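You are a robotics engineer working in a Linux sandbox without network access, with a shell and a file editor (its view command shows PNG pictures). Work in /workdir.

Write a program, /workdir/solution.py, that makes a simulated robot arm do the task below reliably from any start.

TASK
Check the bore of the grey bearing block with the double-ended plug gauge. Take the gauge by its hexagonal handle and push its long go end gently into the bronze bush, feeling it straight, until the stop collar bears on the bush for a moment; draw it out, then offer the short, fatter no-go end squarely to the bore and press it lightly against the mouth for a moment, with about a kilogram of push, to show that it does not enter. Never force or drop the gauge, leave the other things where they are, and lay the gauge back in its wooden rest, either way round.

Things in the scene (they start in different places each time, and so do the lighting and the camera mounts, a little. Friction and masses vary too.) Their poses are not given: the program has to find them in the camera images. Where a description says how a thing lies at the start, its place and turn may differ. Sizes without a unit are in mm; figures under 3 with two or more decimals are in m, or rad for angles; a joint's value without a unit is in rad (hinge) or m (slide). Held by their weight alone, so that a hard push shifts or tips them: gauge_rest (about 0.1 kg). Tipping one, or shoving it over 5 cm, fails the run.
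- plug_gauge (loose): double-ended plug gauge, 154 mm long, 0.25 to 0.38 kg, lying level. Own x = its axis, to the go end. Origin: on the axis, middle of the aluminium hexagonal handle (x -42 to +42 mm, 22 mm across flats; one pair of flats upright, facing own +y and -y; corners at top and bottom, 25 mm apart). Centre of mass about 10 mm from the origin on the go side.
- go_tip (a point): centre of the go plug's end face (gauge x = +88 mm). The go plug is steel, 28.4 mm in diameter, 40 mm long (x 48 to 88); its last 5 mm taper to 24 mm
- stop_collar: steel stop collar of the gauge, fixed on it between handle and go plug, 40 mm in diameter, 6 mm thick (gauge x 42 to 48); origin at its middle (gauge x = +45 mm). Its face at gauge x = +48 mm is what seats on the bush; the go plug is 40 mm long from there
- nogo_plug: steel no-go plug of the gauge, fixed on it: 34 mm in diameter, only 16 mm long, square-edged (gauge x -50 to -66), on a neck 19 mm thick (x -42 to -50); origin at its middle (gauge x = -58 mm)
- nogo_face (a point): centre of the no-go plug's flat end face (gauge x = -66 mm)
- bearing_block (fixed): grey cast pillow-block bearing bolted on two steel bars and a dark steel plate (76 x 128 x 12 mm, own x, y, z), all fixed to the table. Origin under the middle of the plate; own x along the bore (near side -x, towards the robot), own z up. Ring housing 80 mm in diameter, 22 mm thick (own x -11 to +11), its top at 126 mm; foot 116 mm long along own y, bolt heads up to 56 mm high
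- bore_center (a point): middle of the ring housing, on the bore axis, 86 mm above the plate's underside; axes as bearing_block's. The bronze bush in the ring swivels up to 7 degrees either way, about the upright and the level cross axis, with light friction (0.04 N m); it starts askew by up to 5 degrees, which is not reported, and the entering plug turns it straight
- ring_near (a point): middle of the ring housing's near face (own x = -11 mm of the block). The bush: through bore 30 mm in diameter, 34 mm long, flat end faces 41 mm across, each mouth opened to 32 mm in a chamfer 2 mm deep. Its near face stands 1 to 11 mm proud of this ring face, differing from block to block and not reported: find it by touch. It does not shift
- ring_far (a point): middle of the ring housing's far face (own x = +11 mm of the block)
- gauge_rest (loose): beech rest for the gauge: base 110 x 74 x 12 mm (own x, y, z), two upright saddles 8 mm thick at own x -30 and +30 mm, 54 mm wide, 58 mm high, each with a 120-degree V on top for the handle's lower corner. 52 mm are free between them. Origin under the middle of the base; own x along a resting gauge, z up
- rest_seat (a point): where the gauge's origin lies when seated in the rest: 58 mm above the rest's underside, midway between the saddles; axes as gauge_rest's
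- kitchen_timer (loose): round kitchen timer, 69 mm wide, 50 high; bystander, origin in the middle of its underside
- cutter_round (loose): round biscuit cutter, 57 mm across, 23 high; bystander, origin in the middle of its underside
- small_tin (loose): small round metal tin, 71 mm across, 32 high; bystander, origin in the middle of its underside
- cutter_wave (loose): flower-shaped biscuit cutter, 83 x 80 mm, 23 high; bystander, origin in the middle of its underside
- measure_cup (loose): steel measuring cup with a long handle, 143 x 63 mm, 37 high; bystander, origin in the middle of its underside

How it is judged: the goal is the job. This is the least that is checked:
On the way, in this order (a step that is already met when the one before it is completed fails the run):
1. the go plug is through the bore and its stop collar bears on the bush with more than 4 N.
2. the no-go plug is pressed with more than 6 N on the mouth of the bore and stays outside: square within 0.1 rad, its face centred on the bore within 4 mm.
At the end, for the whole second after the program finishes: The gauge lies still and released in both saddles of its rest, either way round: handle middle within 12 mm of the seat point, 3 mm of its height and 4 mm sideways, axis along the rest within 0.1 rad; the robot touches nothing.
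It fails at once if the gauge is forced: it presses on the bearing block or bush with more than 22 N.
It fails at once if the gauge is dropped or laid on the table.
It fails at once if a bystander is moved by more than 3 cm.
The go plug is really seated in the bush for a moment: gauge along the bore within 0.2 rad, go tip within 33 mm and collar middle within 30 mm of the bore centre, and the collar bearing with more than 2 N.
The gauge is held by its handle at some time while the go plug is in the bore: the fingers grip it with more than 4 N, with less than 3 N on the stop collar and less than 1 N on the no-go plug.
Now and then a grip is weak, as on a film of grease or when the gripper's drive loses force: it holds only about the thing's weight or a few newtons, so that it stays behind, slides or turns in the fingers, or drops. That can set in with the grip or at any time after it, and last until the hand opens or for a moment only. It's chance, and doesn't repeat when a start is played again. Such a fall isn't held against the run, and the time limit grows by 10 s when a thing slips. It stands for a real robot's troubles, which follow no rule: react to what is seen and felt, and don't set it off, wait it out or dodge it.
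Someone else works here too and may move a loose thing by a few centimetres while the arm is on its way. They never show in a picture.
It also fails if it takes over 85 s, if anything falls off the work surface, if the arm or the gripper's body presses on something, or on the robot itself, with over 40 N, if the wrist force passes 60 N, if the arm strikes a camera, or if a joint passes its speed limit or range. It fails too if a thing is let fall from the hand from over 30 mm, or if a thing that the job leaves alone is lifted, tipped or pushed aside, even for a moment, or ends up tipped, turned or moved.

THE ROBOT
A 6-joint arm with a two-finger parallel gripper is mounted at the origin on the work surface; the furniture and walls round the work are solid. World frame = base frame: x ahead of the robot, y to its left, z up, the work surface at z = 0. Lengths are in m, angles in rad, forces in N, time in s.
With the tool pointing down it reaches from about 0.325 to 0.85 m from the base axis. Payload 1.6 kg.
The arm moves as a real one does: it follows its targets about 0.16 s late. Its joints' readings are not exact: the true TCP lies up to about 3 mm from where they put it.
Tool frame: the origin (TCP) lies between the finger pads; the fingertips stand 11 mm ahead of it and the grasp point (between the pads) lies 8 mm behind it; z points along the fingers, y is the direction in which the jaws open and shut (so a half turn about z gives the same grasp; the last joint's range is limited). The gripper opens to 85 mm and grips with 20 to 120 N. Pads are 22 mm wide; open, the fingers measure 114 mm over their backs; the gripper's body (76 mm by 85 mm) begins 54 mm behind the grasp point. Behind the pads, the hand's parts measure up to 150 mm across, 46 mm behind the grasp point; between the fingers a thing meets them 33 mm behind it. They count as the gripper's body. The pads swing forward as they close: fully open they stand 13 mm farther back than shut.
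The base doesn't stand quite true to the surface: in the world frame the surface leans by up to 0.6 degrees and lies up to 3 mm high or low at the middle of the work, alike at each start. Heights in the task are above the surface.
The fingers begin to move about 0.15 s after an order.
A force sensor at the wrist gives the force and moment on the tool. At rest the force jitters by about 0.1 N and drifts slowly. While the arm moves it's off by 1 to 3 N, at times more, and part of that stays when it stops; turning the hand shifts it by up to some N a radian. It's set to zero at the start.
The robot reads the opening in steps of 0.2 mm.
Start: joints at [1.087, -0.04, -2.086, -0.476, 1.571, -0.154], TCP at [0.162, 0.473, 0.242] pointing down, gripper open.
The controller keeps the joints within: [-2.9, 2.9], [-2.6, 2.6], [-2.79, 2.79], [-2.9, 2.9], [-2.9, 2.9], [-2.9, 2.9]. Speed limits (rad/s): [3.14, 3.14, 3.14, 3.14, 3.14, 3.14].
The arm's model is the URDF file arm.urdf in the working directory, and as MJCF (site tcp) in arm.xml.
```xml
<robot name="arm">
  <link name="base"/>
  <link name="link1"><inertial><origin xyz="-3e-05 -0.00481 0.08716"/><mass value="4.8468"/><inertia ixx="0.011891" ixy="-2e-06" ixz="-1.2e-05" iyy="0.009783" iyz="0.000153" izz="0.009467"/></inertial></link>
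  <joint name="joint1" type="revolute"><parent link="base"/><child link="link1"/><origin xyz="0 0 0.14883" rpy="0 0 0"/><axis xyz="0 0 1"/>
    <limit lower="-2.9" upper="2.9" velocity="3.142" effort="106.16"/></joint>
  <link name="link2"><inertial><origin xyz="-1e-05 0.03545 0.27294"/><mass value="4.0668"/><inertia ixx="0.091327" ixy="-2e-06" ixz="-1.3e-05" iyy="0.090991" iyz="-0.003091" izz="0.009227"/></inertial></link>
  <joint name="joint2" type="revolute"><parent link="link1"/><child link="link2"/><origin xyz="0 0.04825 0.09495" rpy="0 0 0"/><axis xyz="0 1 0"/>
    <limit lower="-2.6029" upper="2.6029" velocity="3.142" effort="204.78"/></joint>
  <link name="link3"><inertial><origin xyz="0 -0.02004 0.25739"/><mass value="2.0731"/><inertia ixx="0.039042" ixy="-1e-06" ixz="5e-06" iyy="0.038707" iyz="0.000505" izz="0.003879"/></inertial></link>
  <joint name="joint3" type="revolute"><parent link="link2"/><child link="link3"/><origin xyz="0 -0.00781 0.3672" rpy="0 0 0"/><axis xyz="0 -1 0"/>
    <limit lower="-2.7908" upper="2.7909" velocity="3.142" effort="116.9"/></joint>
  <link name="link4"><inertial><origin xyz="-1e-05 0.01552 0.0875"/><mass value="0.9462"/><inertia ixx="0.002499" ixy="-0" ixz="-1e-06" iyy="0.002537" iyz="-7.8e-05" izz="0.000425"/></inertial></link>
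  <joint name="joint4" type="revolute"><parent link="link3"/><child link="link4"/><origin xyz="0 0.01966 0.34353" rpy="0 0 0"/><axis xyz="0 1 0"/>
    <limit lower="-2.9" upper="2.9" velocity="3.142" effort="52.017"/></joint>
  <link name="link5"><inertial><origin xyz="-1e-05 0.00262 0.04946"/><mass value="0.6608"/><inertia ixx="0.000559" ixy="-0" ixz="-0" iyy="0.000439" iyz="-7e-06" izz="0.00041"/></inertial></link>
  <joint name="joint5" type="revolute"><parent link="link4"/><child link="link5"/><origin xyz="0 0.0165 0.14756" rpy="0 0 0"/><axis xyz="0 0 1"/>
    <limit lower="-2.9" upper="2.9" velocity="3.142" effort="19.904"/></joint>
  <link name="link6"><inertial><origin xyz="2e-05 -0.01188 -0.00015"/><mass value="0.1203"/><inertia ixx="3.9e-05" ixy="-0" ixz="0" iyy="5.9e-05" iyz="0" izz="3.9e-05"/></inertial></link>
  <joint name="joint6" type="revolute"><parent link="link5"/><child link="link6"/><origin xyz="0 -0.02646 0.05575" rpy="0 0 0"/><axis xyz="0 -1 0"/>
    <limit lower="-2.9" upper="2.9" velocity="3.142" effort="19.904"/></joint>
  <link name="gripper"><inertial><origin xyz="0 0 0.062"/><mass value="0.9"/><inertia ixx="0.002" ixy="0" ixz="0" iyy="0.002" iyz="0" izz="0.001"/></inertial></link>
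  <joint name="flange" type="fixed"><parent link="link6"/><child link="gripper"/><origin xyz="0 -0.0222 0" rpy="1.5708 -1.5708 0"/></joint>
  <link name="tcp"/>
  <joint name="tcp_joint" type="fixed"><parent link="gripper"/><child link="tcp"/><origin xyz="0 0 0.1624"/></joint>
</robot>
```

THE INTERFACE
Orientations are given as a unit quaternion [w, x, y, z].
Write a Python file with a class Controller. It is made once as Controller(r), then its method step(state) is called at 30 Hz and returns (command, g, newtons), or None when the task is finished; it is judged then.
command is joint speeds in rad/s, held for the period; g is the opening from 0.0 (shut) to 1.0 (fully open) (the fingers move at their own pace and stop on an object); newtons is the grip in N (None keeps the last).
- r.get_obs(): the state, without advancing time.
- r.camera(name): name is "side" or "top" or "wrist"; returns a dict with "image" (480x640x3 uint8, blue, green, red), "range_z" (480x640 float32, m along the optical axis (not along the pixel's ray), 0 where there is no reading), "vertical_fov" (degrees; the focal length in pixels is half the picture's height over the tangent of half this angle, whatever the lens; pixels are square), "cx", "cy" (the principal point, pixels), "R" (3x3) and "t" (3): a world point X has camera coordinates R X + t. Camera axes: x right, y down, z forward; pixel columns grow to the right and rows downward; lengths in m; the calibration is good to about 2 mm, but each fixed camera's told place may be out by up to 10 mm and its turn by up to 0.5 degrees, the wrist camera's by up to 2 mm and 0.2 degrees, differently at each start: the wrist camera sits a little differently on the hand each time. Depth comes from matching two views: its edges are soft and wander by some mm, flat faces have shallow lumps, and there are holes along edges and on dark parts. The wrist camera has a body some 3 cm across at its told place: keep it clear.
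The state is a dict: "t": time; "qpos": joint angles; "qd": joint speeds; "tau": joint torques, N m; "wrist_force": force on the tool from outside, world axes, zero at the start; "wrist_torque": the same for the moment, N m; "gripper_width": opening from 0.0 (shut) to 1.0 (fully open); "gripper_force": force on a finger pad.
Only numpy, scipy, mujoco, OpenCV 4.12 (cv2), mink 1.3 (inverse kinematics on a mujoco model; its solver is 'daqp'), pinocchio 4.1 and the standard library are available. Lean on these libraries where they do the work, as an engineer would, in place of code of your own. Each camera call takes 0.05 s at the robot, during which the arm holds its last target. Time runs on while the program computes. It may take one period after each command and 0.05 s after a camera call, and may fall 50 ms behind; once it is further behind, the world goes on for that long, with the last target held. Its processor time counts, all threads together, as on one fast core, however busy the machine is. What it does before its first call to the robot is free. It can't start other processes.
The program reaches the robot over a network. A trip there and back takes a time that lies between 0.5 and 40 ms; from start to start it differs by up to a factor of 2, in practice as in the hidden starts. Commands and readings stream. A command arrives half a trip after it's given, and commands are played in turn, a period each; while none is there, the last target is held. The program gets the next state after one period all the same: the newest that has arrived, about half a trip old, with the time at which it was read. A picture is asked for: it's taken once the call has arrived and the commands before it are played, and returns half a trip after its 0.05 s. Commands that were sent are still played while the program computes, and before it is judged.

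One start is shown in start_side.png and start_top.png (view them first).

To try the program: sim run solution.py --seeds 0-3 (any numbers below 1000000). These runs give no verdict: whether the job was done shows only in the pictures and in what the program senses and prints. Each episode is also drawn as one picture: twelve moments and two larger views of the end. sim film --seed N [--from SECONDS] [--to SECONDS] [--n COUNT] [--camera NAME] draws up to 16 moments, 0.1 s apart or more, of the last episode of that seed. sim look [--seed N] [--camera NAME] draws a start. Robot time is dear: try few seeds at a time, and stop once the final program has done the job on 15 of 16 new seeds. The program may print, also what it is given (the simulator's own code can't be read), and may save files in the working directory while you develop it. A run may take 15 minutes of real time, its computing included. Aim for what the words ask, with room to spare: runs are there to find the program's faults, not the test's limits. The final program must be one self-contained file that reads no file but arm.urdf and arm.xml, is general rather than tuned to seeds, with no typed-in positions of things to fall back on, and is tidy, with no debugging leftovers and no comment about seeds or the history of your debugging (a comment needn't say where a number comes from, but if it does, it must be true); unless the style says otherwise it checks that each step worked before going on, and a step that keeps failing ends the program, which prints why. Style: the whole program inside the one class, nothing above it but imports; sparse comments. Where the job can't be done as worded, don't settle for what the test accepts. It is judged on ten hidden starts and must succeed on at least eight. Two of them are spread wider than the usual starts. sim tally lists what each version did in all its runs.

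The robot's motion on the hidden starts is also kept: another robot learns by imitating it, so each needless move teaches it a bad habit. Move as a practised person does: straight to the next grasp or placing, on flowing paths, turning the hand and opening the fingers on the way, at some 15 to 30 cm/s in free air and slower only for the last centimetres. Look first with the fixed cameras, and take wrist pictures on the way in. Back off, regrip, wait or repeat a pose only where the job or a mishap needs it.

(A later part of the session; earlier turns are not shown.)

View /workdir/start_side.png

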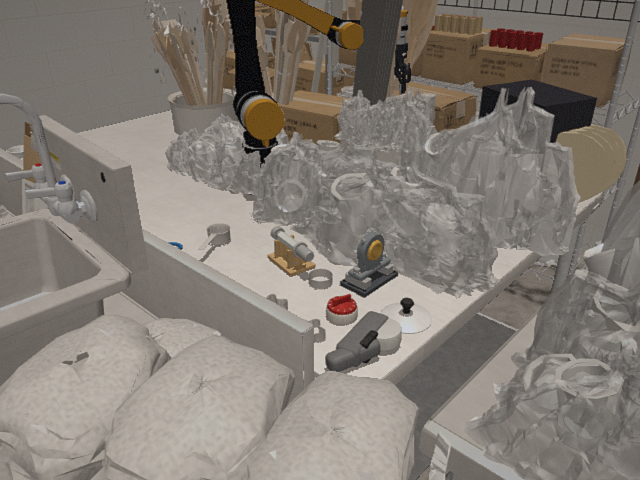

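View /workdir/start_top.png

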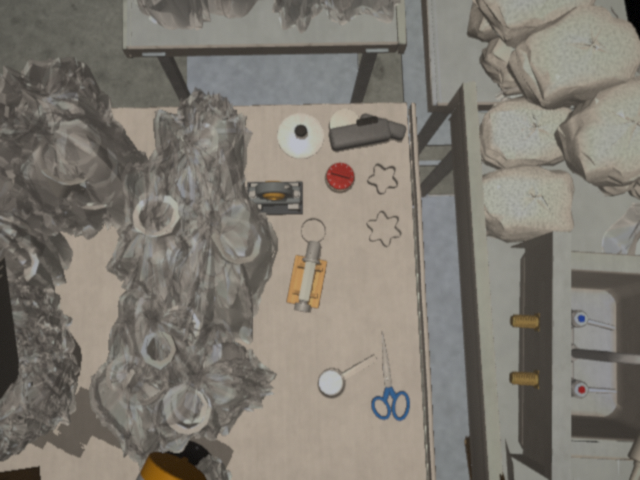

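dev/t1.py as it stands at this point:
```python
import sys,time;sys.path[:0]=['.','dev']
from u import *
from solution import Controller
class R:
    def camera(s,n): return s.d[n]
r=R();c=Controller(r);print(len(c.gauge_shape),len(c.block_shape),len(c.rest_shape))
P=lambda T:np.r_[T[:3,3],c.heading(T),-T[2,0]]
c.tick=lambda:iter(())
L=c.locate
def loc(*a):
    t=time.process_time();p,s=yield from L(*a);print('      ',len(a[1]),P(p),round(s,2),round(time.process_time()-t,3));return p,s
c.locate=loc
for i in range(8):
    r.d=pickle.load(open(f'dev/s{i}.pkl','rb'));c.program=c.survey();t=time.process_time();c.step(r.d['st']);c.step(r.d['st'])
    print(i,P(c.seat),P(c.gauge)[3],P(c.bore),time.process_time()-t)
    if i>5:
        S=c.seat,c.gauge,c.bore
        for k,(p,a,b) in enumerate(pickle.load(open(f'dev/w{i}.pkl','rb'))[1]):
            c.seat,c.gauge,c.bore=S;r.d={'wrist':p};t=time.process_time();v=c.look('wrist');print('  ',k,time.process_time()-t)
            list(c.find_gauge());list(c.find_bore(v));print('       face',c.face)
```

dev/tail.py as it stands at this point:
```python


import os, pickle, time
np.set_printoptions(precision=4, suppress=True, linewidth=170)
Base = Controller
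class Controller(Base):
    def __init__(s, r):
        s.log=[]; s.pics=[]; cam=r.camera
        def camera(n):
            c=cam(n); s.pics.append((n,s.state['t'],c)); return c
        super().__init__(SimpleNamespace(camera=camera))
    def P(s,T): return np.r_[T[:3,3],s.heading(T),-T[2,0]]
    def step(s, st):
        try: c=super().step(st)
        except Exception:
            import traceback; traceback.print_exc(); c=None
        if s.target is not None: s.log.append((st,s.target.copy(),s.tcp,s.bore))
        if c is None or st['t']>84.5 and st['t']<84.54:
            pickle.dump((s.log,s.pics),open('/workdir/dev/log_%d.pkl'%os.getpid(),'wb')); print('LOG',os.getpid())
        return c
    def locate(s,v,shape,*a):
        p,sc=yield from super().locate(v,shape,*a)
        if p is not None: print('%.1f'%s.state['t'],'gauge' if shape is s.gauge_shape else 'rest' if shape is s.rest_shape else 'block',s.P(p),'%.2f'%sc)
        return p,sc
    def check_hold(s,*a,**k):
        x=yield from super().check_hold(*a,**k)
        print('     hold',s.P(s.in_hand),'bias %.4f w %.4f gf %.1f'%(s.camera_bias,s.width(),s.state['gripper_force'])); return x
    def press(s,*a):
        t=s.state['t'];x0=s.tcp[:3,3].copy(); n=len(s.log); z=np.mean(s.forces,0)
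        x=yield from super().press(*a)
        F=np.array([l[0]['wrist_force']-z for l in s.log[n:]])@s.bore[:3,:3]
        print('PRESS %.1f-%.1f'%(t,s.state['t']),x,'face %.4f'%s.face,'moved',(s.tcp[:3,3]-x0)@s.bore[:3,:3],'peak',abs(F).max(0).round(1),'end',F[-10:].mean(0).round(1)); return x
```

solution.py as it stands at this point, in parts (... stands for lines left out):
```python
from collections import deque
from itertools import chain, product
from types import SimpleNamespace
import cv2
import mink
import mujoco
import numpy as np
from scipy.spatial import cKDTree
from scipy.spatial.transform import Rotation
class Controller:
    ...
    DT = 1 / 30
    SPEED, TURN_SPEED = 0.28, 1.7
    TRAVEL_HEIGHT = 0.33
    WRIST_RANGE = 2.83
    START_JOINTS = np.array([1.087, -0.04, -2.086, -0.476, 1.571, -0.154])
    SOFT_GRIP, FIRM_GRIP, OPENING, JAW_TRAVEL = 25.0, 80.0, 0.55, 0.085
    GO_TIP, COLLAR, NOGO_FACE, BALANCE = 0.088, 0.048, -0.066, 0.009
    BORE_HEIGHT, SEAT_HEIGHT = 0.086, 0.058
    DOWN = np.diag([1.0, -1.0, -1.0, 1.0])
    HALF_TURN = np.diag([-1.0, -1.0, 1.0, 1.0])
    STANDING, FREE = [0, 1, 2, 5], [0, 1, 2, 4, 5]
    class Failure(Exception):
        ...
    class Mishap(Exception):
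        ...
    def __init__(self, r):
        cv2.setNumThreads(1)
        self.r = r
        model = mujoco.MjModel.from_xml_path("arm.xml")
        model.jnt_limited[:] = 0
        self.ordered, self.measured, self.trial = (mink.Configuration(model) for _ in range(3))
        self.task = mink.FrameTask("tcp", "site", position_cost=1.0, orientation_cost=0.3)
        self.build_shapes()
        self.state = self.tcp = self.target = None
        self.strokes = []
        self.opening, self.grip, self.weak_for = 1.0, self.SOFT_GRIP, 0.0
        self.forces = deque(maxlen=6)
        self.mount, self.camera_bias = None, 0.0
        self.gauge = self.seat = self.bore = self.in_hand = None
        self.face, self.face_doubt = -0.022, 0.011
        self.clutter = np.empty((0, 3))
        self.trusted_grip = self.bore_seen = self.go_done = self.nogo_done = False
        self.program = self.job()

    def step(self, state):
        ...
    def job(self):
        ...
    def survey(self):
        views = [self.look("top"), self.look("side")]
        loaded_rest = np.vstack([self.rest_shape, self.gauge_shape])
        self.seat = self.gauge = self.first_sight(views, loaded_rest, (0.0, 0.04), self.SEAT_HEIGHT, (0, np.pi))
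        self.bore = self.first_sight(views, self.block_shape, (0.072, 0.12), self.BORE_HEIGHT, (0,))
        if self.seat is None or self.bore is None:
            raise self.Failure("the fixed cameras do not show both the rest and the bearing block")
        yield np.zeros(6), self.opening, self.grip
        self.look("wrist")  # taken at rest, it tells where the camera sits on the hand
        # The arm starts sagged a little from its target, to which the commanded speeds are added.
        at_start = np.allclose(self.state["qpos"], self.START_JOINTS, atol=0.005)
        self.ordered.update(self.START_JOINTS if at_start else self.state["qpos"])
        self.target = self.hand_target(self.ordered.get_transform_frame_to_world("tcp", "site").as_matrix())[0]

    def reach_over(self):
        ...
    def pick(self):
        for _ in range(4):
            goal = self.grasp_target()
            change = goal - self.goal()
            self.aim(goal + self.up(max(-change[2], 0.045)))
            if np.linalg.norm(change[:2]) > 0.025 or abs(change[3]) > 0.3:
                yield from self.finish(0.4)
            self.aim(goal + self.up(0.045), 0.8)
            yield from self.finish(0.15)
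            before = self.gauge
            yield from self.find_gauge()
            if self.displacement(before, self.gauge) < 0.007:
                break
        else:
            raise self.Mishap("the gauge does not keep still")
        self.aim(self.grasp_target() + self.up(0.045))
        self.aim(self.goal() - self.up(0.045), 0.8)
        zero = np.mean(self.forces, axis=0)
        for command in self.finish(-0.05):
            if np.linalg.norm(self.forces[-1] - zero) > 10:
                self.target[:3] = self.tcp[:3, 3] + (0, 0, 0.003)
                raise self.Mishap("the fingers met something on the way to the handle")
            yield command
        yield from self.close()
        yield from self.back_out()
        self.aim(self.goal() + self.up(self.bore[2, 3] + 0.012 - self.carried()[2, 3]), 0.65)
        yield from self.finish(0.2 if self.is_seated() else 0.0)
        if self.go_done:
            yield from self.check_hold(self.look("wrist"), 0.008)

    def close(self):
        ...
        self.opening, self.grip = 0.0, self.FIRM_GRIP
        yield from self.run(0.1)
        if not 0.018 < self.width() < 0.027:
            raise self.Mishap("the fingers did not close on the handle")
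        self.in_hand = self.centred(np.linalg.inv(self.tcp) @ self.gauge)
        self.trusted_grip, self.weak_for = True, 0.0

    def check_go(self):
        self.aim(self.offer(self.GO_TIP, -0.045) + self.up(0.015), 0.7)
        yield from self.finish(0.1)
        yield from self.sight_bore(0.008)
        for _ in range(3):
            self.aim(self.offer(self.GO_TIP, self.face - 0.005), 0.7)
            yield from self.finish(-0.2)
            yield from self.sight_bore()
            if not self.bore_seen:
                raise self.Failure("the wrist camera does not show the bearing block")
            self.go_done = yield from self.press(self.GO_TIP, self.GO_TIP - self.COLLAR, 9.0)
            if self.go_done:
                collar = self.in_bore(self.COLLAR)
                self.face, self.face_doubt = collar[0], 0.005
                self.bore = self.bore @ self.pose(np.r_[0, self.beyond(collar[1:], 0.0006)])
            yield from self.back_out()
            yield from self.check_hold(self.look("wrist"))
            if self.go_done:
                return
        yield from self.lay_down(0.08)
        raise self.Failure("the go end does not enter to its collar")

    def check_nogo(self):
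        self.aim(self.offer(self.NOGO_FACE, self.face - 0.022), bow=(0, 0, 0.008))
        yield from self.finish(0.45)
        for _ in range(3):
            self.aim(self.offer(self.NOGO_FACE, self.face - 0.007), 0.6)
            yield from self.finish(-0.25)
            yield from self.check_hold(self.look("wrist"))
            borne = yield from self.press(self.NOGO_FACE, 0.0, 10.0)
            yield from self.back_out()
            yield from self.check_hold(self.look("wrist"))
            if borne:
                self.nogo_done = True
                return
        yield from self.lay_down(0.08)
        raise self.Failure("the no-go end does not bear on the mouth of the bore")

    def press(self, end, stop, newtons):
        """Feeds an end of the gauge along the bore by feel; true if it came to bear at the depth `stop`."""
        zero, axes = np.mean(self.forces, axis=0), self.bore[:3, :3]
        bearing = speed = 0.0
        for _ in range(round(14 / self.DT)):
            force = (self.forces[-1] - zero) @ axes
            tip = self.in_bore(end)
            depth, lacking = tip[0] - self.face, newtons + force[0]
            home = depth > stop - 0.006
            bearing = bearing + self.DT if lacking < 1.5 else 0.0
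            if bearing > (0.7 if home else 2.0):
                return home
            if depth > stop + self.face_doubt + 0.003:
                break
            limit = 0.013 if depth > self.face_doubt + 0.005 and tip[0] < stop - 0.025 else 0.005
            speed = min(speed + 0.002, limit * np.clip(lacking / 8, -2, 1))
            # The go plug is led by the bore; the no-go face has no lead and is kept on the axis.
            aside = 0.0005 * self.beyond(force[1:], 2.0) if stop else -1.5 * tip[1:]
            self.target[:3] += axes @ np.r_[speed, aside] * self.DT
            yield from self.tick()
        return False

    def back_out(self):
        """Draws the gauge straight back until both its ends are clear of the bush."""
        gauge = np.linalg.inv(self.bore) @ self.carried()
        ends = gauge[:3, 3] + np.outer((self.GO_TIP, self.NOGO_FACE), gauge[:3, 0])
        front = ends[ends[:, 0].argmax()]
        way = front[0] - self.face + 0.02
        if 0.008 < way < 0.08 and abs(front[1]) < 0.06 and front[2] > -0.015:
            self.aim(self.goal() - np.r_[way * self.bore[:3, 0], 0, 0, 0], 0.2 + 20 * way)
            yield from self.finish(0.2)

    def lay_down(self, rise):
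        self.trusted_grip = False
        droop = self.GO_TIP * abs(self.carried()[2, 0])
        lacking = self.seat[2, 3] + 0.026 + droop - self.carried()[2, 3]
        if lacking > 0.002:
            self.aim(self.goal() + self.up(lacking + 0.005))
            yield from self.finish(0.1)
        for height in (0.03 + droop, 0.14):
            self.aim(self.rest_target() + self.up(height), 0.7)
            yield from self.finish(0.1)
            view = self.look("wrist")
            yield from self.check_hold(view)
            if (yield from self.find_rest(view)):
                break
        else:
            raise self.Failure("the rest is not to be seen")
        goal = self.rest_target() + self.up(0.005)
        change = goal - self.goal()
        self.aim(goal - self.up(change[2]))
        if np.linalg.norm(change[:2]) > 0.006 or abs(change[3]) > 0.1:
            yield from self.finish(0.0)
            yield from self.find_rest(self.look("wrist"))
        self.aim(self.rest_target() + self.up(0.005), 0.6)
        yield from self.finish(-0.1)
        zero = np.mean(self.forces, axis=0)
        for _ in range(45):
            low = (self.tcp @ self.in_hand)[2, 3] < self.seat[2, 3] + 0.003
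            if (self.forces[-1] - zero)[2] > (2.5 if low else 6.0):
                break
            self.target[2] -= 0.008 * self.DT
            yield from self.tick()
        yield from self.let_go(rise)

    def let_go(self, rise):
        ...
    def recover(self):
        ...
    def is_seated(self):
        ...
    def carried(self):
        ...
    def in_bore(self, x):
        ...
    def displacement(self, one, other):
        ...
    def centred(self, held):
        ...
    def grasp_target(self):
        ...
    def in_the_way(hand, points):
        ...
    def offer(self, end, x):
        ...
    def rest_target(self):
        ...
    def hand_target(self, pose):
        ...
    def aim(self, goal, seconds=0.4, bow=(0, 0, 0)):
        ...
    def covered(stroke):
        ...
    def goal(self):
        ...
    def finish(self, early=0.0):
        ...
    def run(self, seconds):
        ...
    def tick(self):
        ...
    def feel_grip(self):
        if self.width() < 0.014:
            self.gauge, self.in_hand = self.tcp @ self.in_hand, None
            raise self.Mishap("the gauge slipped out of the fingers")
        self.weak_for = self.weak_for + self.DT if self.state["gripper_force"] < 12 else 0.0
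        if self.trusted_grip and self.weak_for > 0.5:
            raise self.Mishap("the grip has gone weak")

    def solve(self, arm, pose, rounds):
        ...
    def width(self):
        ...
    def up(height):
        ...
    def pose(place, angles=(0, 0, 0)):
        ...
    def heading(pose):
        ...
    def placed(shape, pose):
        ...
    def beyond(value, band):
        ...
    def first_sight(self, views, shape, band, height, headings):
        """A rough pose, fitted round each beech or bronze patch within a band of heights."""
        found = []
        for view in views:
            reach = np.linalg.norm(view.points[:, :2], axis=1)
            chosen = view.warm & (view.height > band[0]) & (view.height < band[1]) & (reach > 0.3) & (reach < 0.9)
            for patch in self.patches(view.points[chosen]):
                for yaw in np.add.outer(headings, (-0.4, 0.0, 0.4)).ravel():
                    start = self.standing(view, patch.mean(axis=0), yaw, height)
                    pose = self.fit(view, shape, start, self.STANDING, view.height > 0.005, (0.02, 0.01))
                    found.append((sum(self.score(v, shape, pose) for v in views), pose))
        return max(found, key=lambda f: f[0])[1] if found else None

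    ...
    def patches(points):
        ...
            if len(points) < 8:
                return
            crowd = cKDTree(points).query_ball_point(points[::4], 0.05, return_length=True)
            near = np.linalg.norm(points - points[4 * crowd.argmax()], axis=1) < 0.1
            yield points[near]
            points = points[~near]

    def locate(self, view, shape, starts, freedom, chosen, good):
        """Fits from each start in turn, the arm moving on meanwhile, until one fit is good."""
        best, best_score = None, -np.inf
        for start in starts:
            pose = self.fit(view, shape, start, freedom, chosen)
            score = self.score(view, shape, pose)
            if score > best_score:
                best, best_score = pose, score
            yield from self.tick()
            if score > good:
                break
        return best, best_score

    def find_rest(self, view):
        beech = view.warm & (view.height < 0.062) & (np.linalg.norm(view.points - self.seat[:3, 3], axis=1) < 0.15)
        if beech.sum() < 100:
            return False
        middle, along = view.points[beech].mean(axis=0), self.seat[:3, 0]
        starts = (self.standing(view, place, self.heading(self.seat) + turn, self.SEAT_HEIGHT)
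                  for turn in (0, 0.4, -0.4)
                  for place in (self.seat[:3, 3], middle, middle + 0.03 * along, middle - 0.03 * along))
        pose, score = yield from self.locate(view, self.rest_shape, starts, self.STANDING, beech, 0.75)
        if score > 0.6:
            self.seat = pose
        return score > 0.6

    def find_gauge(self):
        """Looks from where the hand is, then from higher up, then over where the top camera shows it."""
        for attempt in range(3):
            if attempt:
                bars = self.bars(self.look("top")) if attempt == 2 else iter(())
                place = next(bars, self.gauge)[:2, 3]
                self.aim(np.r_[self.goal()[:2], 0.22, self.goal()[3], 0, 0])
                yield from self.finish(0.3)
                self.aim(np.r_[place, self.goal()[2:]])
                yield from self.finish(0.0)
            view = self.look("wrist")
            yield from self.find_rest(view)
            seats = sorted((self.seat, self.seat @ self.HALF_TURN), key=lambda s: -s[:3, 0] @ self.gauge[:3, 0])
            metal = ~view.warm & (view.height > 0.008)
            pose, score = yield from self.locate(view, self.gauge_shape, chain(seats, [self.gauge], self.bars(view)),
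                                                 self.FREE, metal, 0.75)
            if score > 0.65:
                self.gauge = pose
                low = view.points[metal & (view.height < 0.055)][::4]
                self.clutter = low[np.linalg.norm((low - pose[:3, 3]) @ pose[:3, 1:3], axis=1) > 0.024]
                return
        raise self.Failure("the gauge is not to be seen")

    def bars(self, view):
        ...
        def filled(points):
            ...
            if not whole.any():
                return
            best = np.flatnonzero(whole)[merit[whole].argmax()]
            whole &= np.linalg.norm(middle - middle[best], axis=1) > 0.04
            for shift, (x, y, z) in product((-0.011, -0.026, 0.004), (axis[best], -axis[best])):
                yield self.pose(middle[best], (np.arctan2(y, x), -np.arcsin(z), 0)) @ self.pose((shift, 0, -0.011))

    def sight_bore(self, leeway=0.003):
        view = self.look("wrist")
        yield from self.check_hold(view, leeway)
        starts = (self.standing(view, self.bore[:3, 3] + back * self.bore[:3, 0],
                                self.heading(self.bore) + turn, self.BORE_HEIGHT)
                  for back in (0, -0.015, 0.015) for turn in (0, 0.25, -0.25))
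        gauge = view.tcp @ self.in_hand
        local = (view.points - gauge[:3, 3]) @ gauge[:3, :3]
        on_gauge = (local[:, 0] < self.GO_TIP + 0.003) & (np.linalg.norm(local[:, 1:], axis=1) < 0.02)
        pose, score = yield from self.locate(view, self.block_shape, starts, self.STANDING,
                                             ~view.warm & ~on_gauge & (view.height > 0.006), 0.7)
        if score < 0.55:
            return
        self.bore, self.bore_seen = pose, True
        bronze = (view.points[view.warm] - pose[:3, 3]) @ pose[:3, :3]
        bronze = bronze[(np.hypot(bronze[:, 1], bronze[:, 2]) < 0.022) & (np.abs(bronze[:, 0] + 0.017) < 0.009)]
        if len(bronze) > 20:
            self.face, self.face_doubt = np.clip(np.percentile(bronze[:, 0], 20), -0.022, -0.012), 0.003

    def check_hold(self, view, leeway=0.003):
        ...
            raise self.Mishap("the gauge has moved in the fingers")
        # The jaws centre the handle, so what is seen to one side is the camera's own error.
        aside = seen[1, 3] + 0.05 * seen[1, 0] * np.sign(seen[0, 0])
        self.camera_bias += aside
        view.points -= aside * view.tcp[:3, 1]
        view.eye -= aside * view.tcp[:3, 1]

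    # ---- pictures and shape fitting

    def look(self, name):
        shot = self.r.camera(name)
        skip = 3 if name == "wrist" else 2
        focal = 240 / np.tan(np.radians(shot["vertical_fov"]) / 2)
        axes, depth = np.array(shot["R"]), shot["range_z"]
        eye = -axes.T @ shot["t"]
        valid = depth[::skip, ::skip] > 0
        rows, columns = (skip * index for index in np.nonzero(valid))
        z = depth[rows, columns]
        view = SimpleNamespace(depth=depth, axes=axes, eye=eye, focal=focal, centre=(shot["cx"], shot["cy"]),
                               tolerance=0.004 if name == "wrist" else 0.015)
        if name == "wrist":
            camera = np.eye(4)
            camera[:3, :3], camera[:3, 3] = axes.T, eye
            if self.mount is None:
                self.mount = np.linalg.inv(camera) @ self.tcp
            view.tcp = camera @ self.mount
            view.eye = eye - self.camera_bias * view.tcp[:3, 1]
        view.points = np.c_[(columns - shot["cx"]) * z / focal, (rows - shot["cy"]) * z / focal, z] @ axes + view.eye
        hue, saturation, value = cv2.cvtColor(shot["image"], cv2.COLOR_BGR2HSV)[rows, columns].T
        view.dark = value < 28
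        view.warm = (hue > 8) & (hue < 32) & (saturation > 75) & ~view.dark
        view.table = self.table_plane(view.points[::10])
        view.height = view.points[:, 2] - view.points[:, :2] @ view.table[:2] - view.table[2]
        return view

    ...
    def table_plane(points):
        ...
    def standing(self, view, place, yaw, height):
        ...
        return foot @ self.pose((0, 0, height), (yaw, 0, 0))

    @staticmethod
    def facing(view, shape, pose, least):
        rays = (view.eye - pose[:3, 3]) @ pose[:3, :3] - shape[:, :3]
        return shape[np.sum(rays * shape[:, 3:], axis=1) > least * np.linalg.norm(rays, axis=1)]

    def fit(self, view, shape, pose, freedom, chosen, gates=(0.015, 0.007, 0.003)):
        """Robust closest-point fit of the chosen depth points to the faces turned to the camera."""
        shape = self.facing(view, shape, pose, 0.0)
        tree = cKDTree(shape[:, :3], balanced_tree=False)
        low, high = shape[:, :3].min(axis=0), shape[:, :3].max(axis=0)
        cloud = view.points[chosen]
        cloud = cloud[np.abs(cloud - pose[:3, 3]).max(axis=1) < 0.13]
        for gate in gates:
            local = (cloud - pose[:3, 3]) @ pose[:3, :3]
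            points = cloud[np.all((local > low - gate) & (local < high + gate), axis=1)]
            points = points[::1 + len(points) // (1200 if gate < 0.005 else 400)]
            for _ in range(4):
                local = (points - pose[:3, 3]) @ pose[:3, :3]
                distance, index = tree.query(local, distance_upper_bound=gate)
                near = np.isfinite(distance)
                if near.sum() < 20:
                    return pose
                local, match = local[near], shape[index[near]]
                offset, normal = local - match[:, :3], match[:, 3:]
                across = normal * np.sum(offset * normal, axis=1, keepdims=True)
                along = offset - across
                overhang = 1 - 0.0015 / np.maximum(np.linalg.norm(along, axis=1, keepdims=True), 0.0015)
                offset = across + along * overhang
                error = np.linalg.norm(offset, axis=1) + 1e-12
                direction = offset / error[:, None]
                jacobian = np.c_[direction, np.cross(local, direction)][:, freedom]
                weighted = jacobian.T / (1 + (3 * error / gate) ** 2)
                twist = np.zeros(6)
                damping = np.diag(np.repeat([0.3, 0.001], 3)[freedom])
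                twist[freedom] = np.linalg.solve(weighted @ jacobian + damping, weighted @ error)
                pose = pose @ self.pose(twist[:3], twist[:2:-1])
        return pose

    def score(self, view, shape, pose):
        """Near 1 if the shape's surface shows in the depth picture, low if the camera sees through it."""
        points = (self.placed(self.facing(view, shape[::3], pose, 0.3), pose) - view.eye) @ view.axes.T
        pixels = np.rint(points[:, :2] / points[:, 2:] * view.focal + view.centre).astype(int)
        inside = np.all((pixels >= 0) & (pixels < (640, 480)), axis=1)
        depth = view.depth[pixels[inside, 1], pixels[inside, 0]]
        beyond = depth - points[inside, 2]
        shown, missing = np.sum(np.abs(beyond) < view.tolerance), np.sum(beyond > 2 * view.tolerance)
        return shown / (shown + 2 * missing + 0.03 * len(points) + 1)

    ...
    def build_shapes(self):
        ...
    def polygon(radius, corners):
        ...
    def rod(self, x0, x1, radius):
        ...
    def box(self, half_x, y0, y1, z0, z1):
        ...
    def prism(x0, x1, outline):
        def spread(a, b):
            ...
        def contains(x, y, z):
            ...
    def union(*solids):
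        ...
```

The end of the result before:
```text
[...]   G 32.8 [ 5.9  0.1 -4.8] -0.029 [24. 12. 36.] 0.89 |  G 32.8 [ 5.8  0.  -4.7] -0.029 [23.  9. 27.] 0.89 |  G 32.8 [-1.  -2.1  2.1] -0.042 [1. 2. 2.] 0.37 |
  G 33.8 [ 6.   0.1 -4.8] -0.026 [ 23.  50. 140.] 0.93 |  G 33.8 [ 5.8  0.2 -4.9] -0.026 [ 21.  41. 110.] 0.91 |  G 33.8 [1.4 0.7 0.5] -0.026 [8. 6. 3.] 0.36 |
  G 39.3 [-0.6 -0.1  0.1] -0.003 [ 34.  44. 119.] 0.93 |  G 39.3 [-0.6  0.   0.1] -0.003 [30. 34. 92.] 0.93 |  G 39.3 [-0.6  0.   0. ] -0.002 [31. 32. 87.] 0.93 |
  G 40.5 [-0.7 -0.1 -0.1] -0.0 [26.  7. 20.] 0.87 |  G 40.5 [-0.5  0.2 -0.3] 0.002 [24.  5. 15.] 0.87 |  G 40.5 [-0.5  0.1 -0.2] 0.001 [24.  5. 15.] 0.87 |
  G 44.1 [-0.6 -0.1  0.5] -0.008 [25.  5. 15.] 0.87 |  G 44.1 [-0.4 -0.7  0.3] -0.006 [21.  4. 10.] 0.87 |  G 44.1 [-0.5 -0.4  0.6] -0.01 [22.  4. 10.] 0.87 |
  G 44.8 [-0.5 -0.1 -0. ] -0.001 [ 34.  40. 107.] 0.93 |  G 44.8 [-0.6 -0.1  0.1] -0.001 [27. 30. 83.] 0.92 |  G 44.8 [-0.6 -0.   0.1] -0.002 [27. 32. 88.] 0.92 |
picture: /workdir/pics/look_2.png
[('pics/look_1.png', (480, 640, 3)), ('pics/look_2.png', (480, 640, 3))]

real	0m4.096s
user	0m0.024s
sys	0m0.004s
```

```bash
cd /workdir; head -8 dev/edit1.py > dev/ed.py; cp dev/ed.py dev/edit2.py; cat >> dev/edit2.py <<'EOF'
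rep("self.trusted_grip = self.bore_seen = self.go_done","self.passing_views, self.sightings, self.open_side = deque(maxlen=2), [], None\n        self.trusted_grip = self.go_done")
rep('''        yield np.zeros(6), self''','''        self.open_side = (views[1].eye - self.seat[:3, 3])[:2]
        self.open_side /= np.linalg.norm(self.open_side)
        yield np.zeros(6), self''')
rep('''        self.aim(self.grasp_target() + self.up(0.045))
''','''        self.aim(self.grasp_target() + self.up(0.045))
        yield from self.finish(0.45)
''')
between("        self.aim(self.goal() + self.up(self.bore[2, 3] + 0.012","    def close",'''        self.aim(self.goal() + self.up(self.bore[2, 3] + 0.005 - self.carried()[2, 3]), 0.6)
        yield from self.finish(0.25 if self.is_seated() else 0.0)
        if not self.is_seated():
            yield from self.check_hold(0.015)

''')
between("    def check_go","    def back_out",'''    def check_go(self):
        self.aim(self.offer(self.GO_TIP, -0.04), 0.8)
        while self.passing_views:
            yield from self.find_bore(self.passing_views.popleft())
        for _ in range(3):
            self.aim(self.offer(self.GO_TIP, self.face - (0.014 if self.sightings else 0.02)), 0.7)
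            yield from self.finish(0.0)
            yield from self.find_bore((yield from self.check_hold()))
            if not self.sightings:
                self.aim(self.goal() + np.r_[0.06 * self.open_side, 0.1, 0, 0, 0], bow=(0, 0, 0.025))
                yield from self.finish(0.0)
                yield from self.find_bore(self.look("wrist"))
                self.aim(self.offer(self.GO_TIP, -0.045), bow=(0, 0, 0.025))
                yield from self.finish(0.2)
            if not self.sightings:
                break
            self.aim(self.offer(self.GO_TIP, self.face - 0.006), 0.45)
            yield from self.finish(0.0)
            self.go_done = yield from self.press(self.GO_TIP, self.GO_TIP - self.COLLAR, 8.5)
            if self.go_done:
                collar = self.in_bore(self.COLLAR)
                self.face, self.face_doubt = collar[0], 0.004
                self.bore = self.bore @ self.pose(np.r_[0, self.beyond(collar[1:], 0.0008)])
            yield from self.back_out()
            yield from self.check_hold()
            if self.go_done:
                return
        yield from self.lay_down(0.08)
        raise self.Failure("the go end does not enter to its collar" if self.sightings else "the bore is not to be seen")

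    def check_nogo(self):
        self.aim(self.offer(self.NOGO_FACE, self.face - 0.022), bow=(0, 0, 0.006))
        yield from self.finish(0.45)
        for _ in range(3):
            self.aim(self.offer(self.NOGO_FACE, self.face - 0.007), 0.6)
            yield from self.finish(0.0)
            yield from self.check_hold()
            borne = yield from self.press(self.NOGO_FACE, 0.0, 10.0)
            self.trusted_grip = not borne
            yield from self.back_out()
            yield from self.check_hold()
            if borne:
                self.nogo_done = True
                return
        yield from self.lay_down(0.08)
        raise self.Failure("the no-go end does not bear on the mouth of the bore")

    def press(self, end, stop, newtons):
        """Feeds an end of the gauge along the bore by feel; true if it came to bear at the depth `stop`."""
        axes = self.bore[:3, :3]
        bearing = speed = 0.0
        for count in range(round(14 / self.DT)):
            if count < 10:
                zero = np.mean(self.forces, axis=0)
            force = (self.forces[-1] - zero) @ axes
            tip = self.in_bore(end)
            depth, push = tip[0] - self.face, -force[0]
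            home = depth > stop - 0.006
            bearing = bearing + self.DT if push > newtons - 1.2 else 0.0
            if bearing > (0.7 if home else 2.0):
                return home
            if depth > stop + self.face_doubt + 0.003:
                break
            limit = 0.013 if depth > self.face_doubt + 0.002 and tip[0] < stop - 0.026 else 0.005
            speed = min(speed + 0.002, limit * np.clip((newtons - push) / 9, -2, 1))
            # Keep to the axis in the air, let the bore lead once inside, and hold steady when bearing.
            aside = np.zeros(2)
            if depth < -0.001 and push < 1.5:
                aside = -1.5 * tip[1:]
            elif not home or push < 3:
                aside = 0.0005 * self.beyond(force[1:], 1.5)
            self.target[:3] += axes @ np.r_[speed, aside] * self.DT
            yield from self.tick()
        return False

    def check_hold(self, leeway=0.0035):
        view = self.look("wrist")
        if (yield from self.find_in_hand(view)) > leeway:
            raise self.Mishap("the gauge has moved in the fingers")
        return view

''')
rep("            yield from self.check_hold(view)\n            if (yield","            yield from self.find_in_hand(view)\n            if (yield")
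rep('''            yield from self.check_hold(self.look("wrist"))
            yield from self.lay_down(0.045)''','''            yield from self.find_in_hand(self.look("wrist"))
            yield from self.lay_down(0.045)''')
rep('self.state["gripper_force"] < 12 else','self.state["gripper_force"] < 0.7 * self.grip else')
rep("self.weak_for > 0.5","self.weak_for > 0.4")
rep("pose = self.fit(view, shape, start, self.STANDING, view.height > 0.005, (0.02, 0.01))","pose, _ = self.fit(view, shape, start, self.STANDING, view.height > 0.005, (0.03, 0.02, 0.012))")
between("    def locate","    def find_rest",'''    def locate(self, view, shape, starts, freedom, chosen, good):
        """Fits from each start in turn, the arm moving on meanwhile, until one fit is good."""
        best = None
        for start in starts:
            pose, support = self.fit(view, shape, start, freedom, chosen)
            score = self.score(view, shape, pose)
            if best is None or score > best.score:
                best = SimpleNamespace(pose=pose, score=score, support=support, tcp=view.tcp)
            yield from self.tick()
            if score > good:
                break
        return best

    def unbiased(self, found):
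        return self.pose(-self.camera_bias * found.tcp[:3, 1]) @ found.pose

''')
rep('''        pose, score = yield from self.locate(view, self.rest_shape, starts, self.STANDING, beech, 0.75)
        if score > 0.6:
            self.seat = pose
        return score > 0.6''','''        found = yield from self.locate(view, self.rest_shape, starts, self.STANDING, beech, 0.72)
        if found.score > 0.55:
            self.seat = self.unbiased(found)
        return found.score > 0.55''')
rep('''                bars = self.bars(self.look("top")) if attempt == 2 else iter(())
                place = next(bars, self.gauge)[:2, 3]
''','''                guess = next(self.bars(self.look("top")), self.seat) if attempt == 2 else self.gauge
                place = guess[:2, 3] + 0.05 * self.open_side
''')
rep('''            pose, score = yield from self.locate(view, self.gauge_shape, chain(seats, [self.gauge], self.bars(view)),
                                                 self.FREE, metal, 0.75)
            if score > 0.65:
                self.gauge = pose
''','''            starts = chain(seats, [self.gauge], self.bars(view))
            found = yield from self.locate(view, self.gauge_shape, starts, self.FREE, metal, 0.75)
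            if found.score > 0.65:
                self.gauge = pose = self.unbiased(found)
                self.passing_views.append(view)
''')
between("    def sight_bore","    # ---- pictures",'''    def find_bore(self, view):
        """Adds a sighting of the block; the bore is their mean, weighted by how well each one fixes it."""
        starts = (self.standing(view, self.bore[:3, 3] + back * self.bore[:3, 0],
                                self.heading(self.bore) + turn, self.BORE_HEIGHT)
                  for back, turn in ((0, 0), (-0.012, 0), (0.012, 0), (0, 0.25), (0, -0.25)))
        grey = ~view.warm & (view.height > 0.006)
        found = yield from self.locate(view, self.block_shape, starts, self.STANDING, grey, 0.72)
        if found.score > 0.65 and found.support[:3].min() > 3:
            self.sightings.append(found)
        if not self.sightings:
            return
        poses = [self.unbiased(f) for f in self.sightings]
        *place, yaw = np.average([[*p[:3, 3], self.heading(p)] for p in poses], axis=0,
                                 weights=[f.support for f in self.sightings])
        self.bore = poses[-1] @ self.pose((0, 0, 0), (yaw - self.heading(poses[-1]), 0, 0))
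        self.bore[:3, 3] = place
        bronze = (view.points[view.warm] - place) @ self.bore[:3, :3]
        bronze = bronze[(np.hypot(bronze[:, 1], bronze[:, 2]) < 0.022) & (np.abs(bronze[:, 0] + 0.017) < 0.009)]
        if len(bronze) > 40:
            self.face, self.face_doubt = np.clip(np.percentile(bronze[:, 0], 20), -0.022, -0.012), 0.003

    def find_in_hand(self, view):
        """Measures how the gauge lies in the fingers and returns how far it is seen to have moved."""
        expected = self.pose(self.camera_bias * view.tcp[:3, 1]) @ view.tcp @ self.in_hand
        as_was = self.score(view, self.gauge_shape, expected)
        if as_was < 0.7 and self.score(view, self.gauge_shape, expected, if_hidden=1) > 0.85:
            return 0.0
        starts = (view.tcp @ self.pose((0, 0, 0), (0, pitch, 0)) @ self.in_hand @ self.pose((slide, 0, 0))
                  for slide in (0, -0.018, 0.018, 0.036) for pitch in (0, 0.3, -0.3, 0.65, -0.65))
        found = yield from self.locate(view, self.gauge_shape, starts, self.FREE, ~view.warm & ~view.dark, 0.72)
        if found.score < 0.55:
            return np.inf if as_was < 0.55 else 0.0
        seen = np.linalg.inv(view.tcp) @ found.pose
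        if found.score > 0.85 and found.support[2] > 50:
            # The jaws centre the handle, so what is seen to one side is the camera's own error.
            self.camera_bias = np.clip(seen[1, 3] + 0.05 * seen[1, 0] * np.sign(seen[0, 0]), -0.003, 0.003)
        elif found.score < as_was + 0.03:
            return 0.0
        before, self.in_hand = self.in_hand, self.centred(seen)
        return self.displacement(before, self.in_hand)

''')
rep("            view.eye = eye - self.camera_bias * view.tcp[:3, 1]\n","")
rep("@ axes + view.eye","@ axes + eye")
rep('''gates=(0.015, 0.007, 0.003)):
        """Robust closest-point fit of the chosen depth points to the faces turned to the camera."""''','''gates=(0.018, 0.008, 0.004, 0.002)):
        """Robust closest-point fit of the chosen depth points to the faces turned to the camera.

        Returns the pose and, for each freedom, a measure of how many points fix it.
        """''')
rep("                    return pose\n","                    return pose, np.zeros(len(freedom))\n")
rep("(1200 if gate < 0.005 else 400)","(1200 if gate < 0.003 else 400)")
between("                weighted = jacobian","        points = (self.placed",'''                weighted = jacobian.T / (1 + (2.5 * error / gate) ** 2) ** 2
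                information = weighted @ jacobian + np.diag(np.repeat([0.3, 0.001], 3)[freedom])
                twist = np.zeros(6)
                twist[freedom] = np.linalg.solve(information, weighted @ error)
                pose = pose @ self.pose(twist[:3], twist[:2:-1])
        return pose, 1 / np.diag(np.linalg.inv(information))

    def score(self, view, shape, pose, if_hidden=0):
        """Near 1 if the shape's surface shows in the depth picture, low if the camera sees through it."""
''')
rep("        return shown / (shown + 2 * missing + 0.03 * len(points) + 1)","        doubt = 0.03 * len(points) + 1\n        return (shown + if_hidden * doubt) / (shown + 2 * missing + doubt)")
open('/workdir/solution.py','w').write(s)
s=open('/workdir/dev/tail.py').read()
between("    def locate","    def press",'''    def locate(s,v,shape,*a):
        f=yield from super().locate(v,shape,*a)
        if s.in_hand is None or shape is not s.gauge_shape: print('%.1f'%s.state['t'],'gauge' if shape is s.gauge_shape else 'rest' if shape is s.rest_shape else 'block',s.P(f.pose),'%.2f'%f.score,f.support[:3].round())
        s.last=f
        return f
    def find_in_hand(s,v):
        s.last=None
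        x=yield from super().find_in_hand(v)
        print('%.1f hold'%s.state['t'],'%.4f'%x,s.P(s.in_hand)[[0,2,4]],'bias %.4f gf %.0f'%(s.camera_bias,s.state['gripper_force']),s.last and '%.2f'%s.last.score); return x
''')
rep("'moved',(s.tcp[:3,3]-x0)@s.bore[:3,:3]","'tip',(1e3*(s.in_bore(a[0])-[s.face,0,0])).round(1)")
open('/workdir/dev/tail.py','w').write(s)
EOF
python dev/edit2.py; sed -i '/^L=c.locate/,/^c.locate=loc/d; /    if i>5:/,$d' dev/t1.py; OMP_NUM_THREADS=1 python dev/t1.py
cat > dev/scan.py <<'E'
import subprocess,cv2,numpy as np,re
o=[]
for s in range(10,58):
    f=re.search(r'/\S+png',subprocess.run(['sim','look','--seed',str(s),'--camera','top'],capture_output=True,text=True).stdout)[0]
    im=cv2.imread(f)[110:360,200:420].copy();cv2.putText(im,str(s),(2,20),0,.7,(0,0,255),2);o.append(im)
cv2.imwrite('dev/z.png',np.vstack([np.hstack(o[i:i+8]) for i in range(0,48,8)]))
E
python dev/scan.py
```

View /workdir/dev/z.png

```text
4095 12904 7716
0 [ 0.4055 -0.3658  0.0596 -0.0022 -0.0024] -0.0021811912853579763 [ 0.5615 -0.2648  0.0904  0.2735 -0.0022] 0.344712416
1 [ 0.4924 -0.3228  0.0601 -0.0127 -0.0073] -0.012741637930393148 [ 0.6132 -0.2395  0.0916  0.2621 -0.0102] 0.34797554100000005
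2 [ 0.3855 -0.3279  0.0509 -0.2796 -0.0124] -0.2795612248931476 [ 0.6183 -0.2458  0.0847 -0.2277 -0.0128] 0.37259449999999994
3 [ 0.4333 -0.2606  0.0479 -0.0576 -0.0127] -0.05760519993497078 [ 0.5964 -0.3068  0.0776  0.2047 -0.0127] 0.3742840609999998
4 [ 0.4689 -0.2933  0.0523 -0.2218 -0.0055] -0.22177995637470493 [ 0.624  -0.2333  0.0811 -0.2142 -0.0056] 0.31601960400000007
5 [ 0.4754 -0.2933  0.0624  0.1856 -0.0139] 0.18556752461847553 [ 0.6173 -0.2067  0.0882  0.1108 -0.0068] 0.32865725899999987
6 [ 0.4414 -0.2617  0.056  -0.0922 -0.015 ] -0.0922080836747498 [ 0.5709 -0.2948  0.0861 -0.0889 -0.015 ] 0.3174560070000001
7 [ 0.4203 -0.2352  0.0621  0.2207 -0.0182] 0.22069140330509668 [ 0.5908 -0.2175  0.0927 -0.1058 -0.0089] 0.3470844209999999
```

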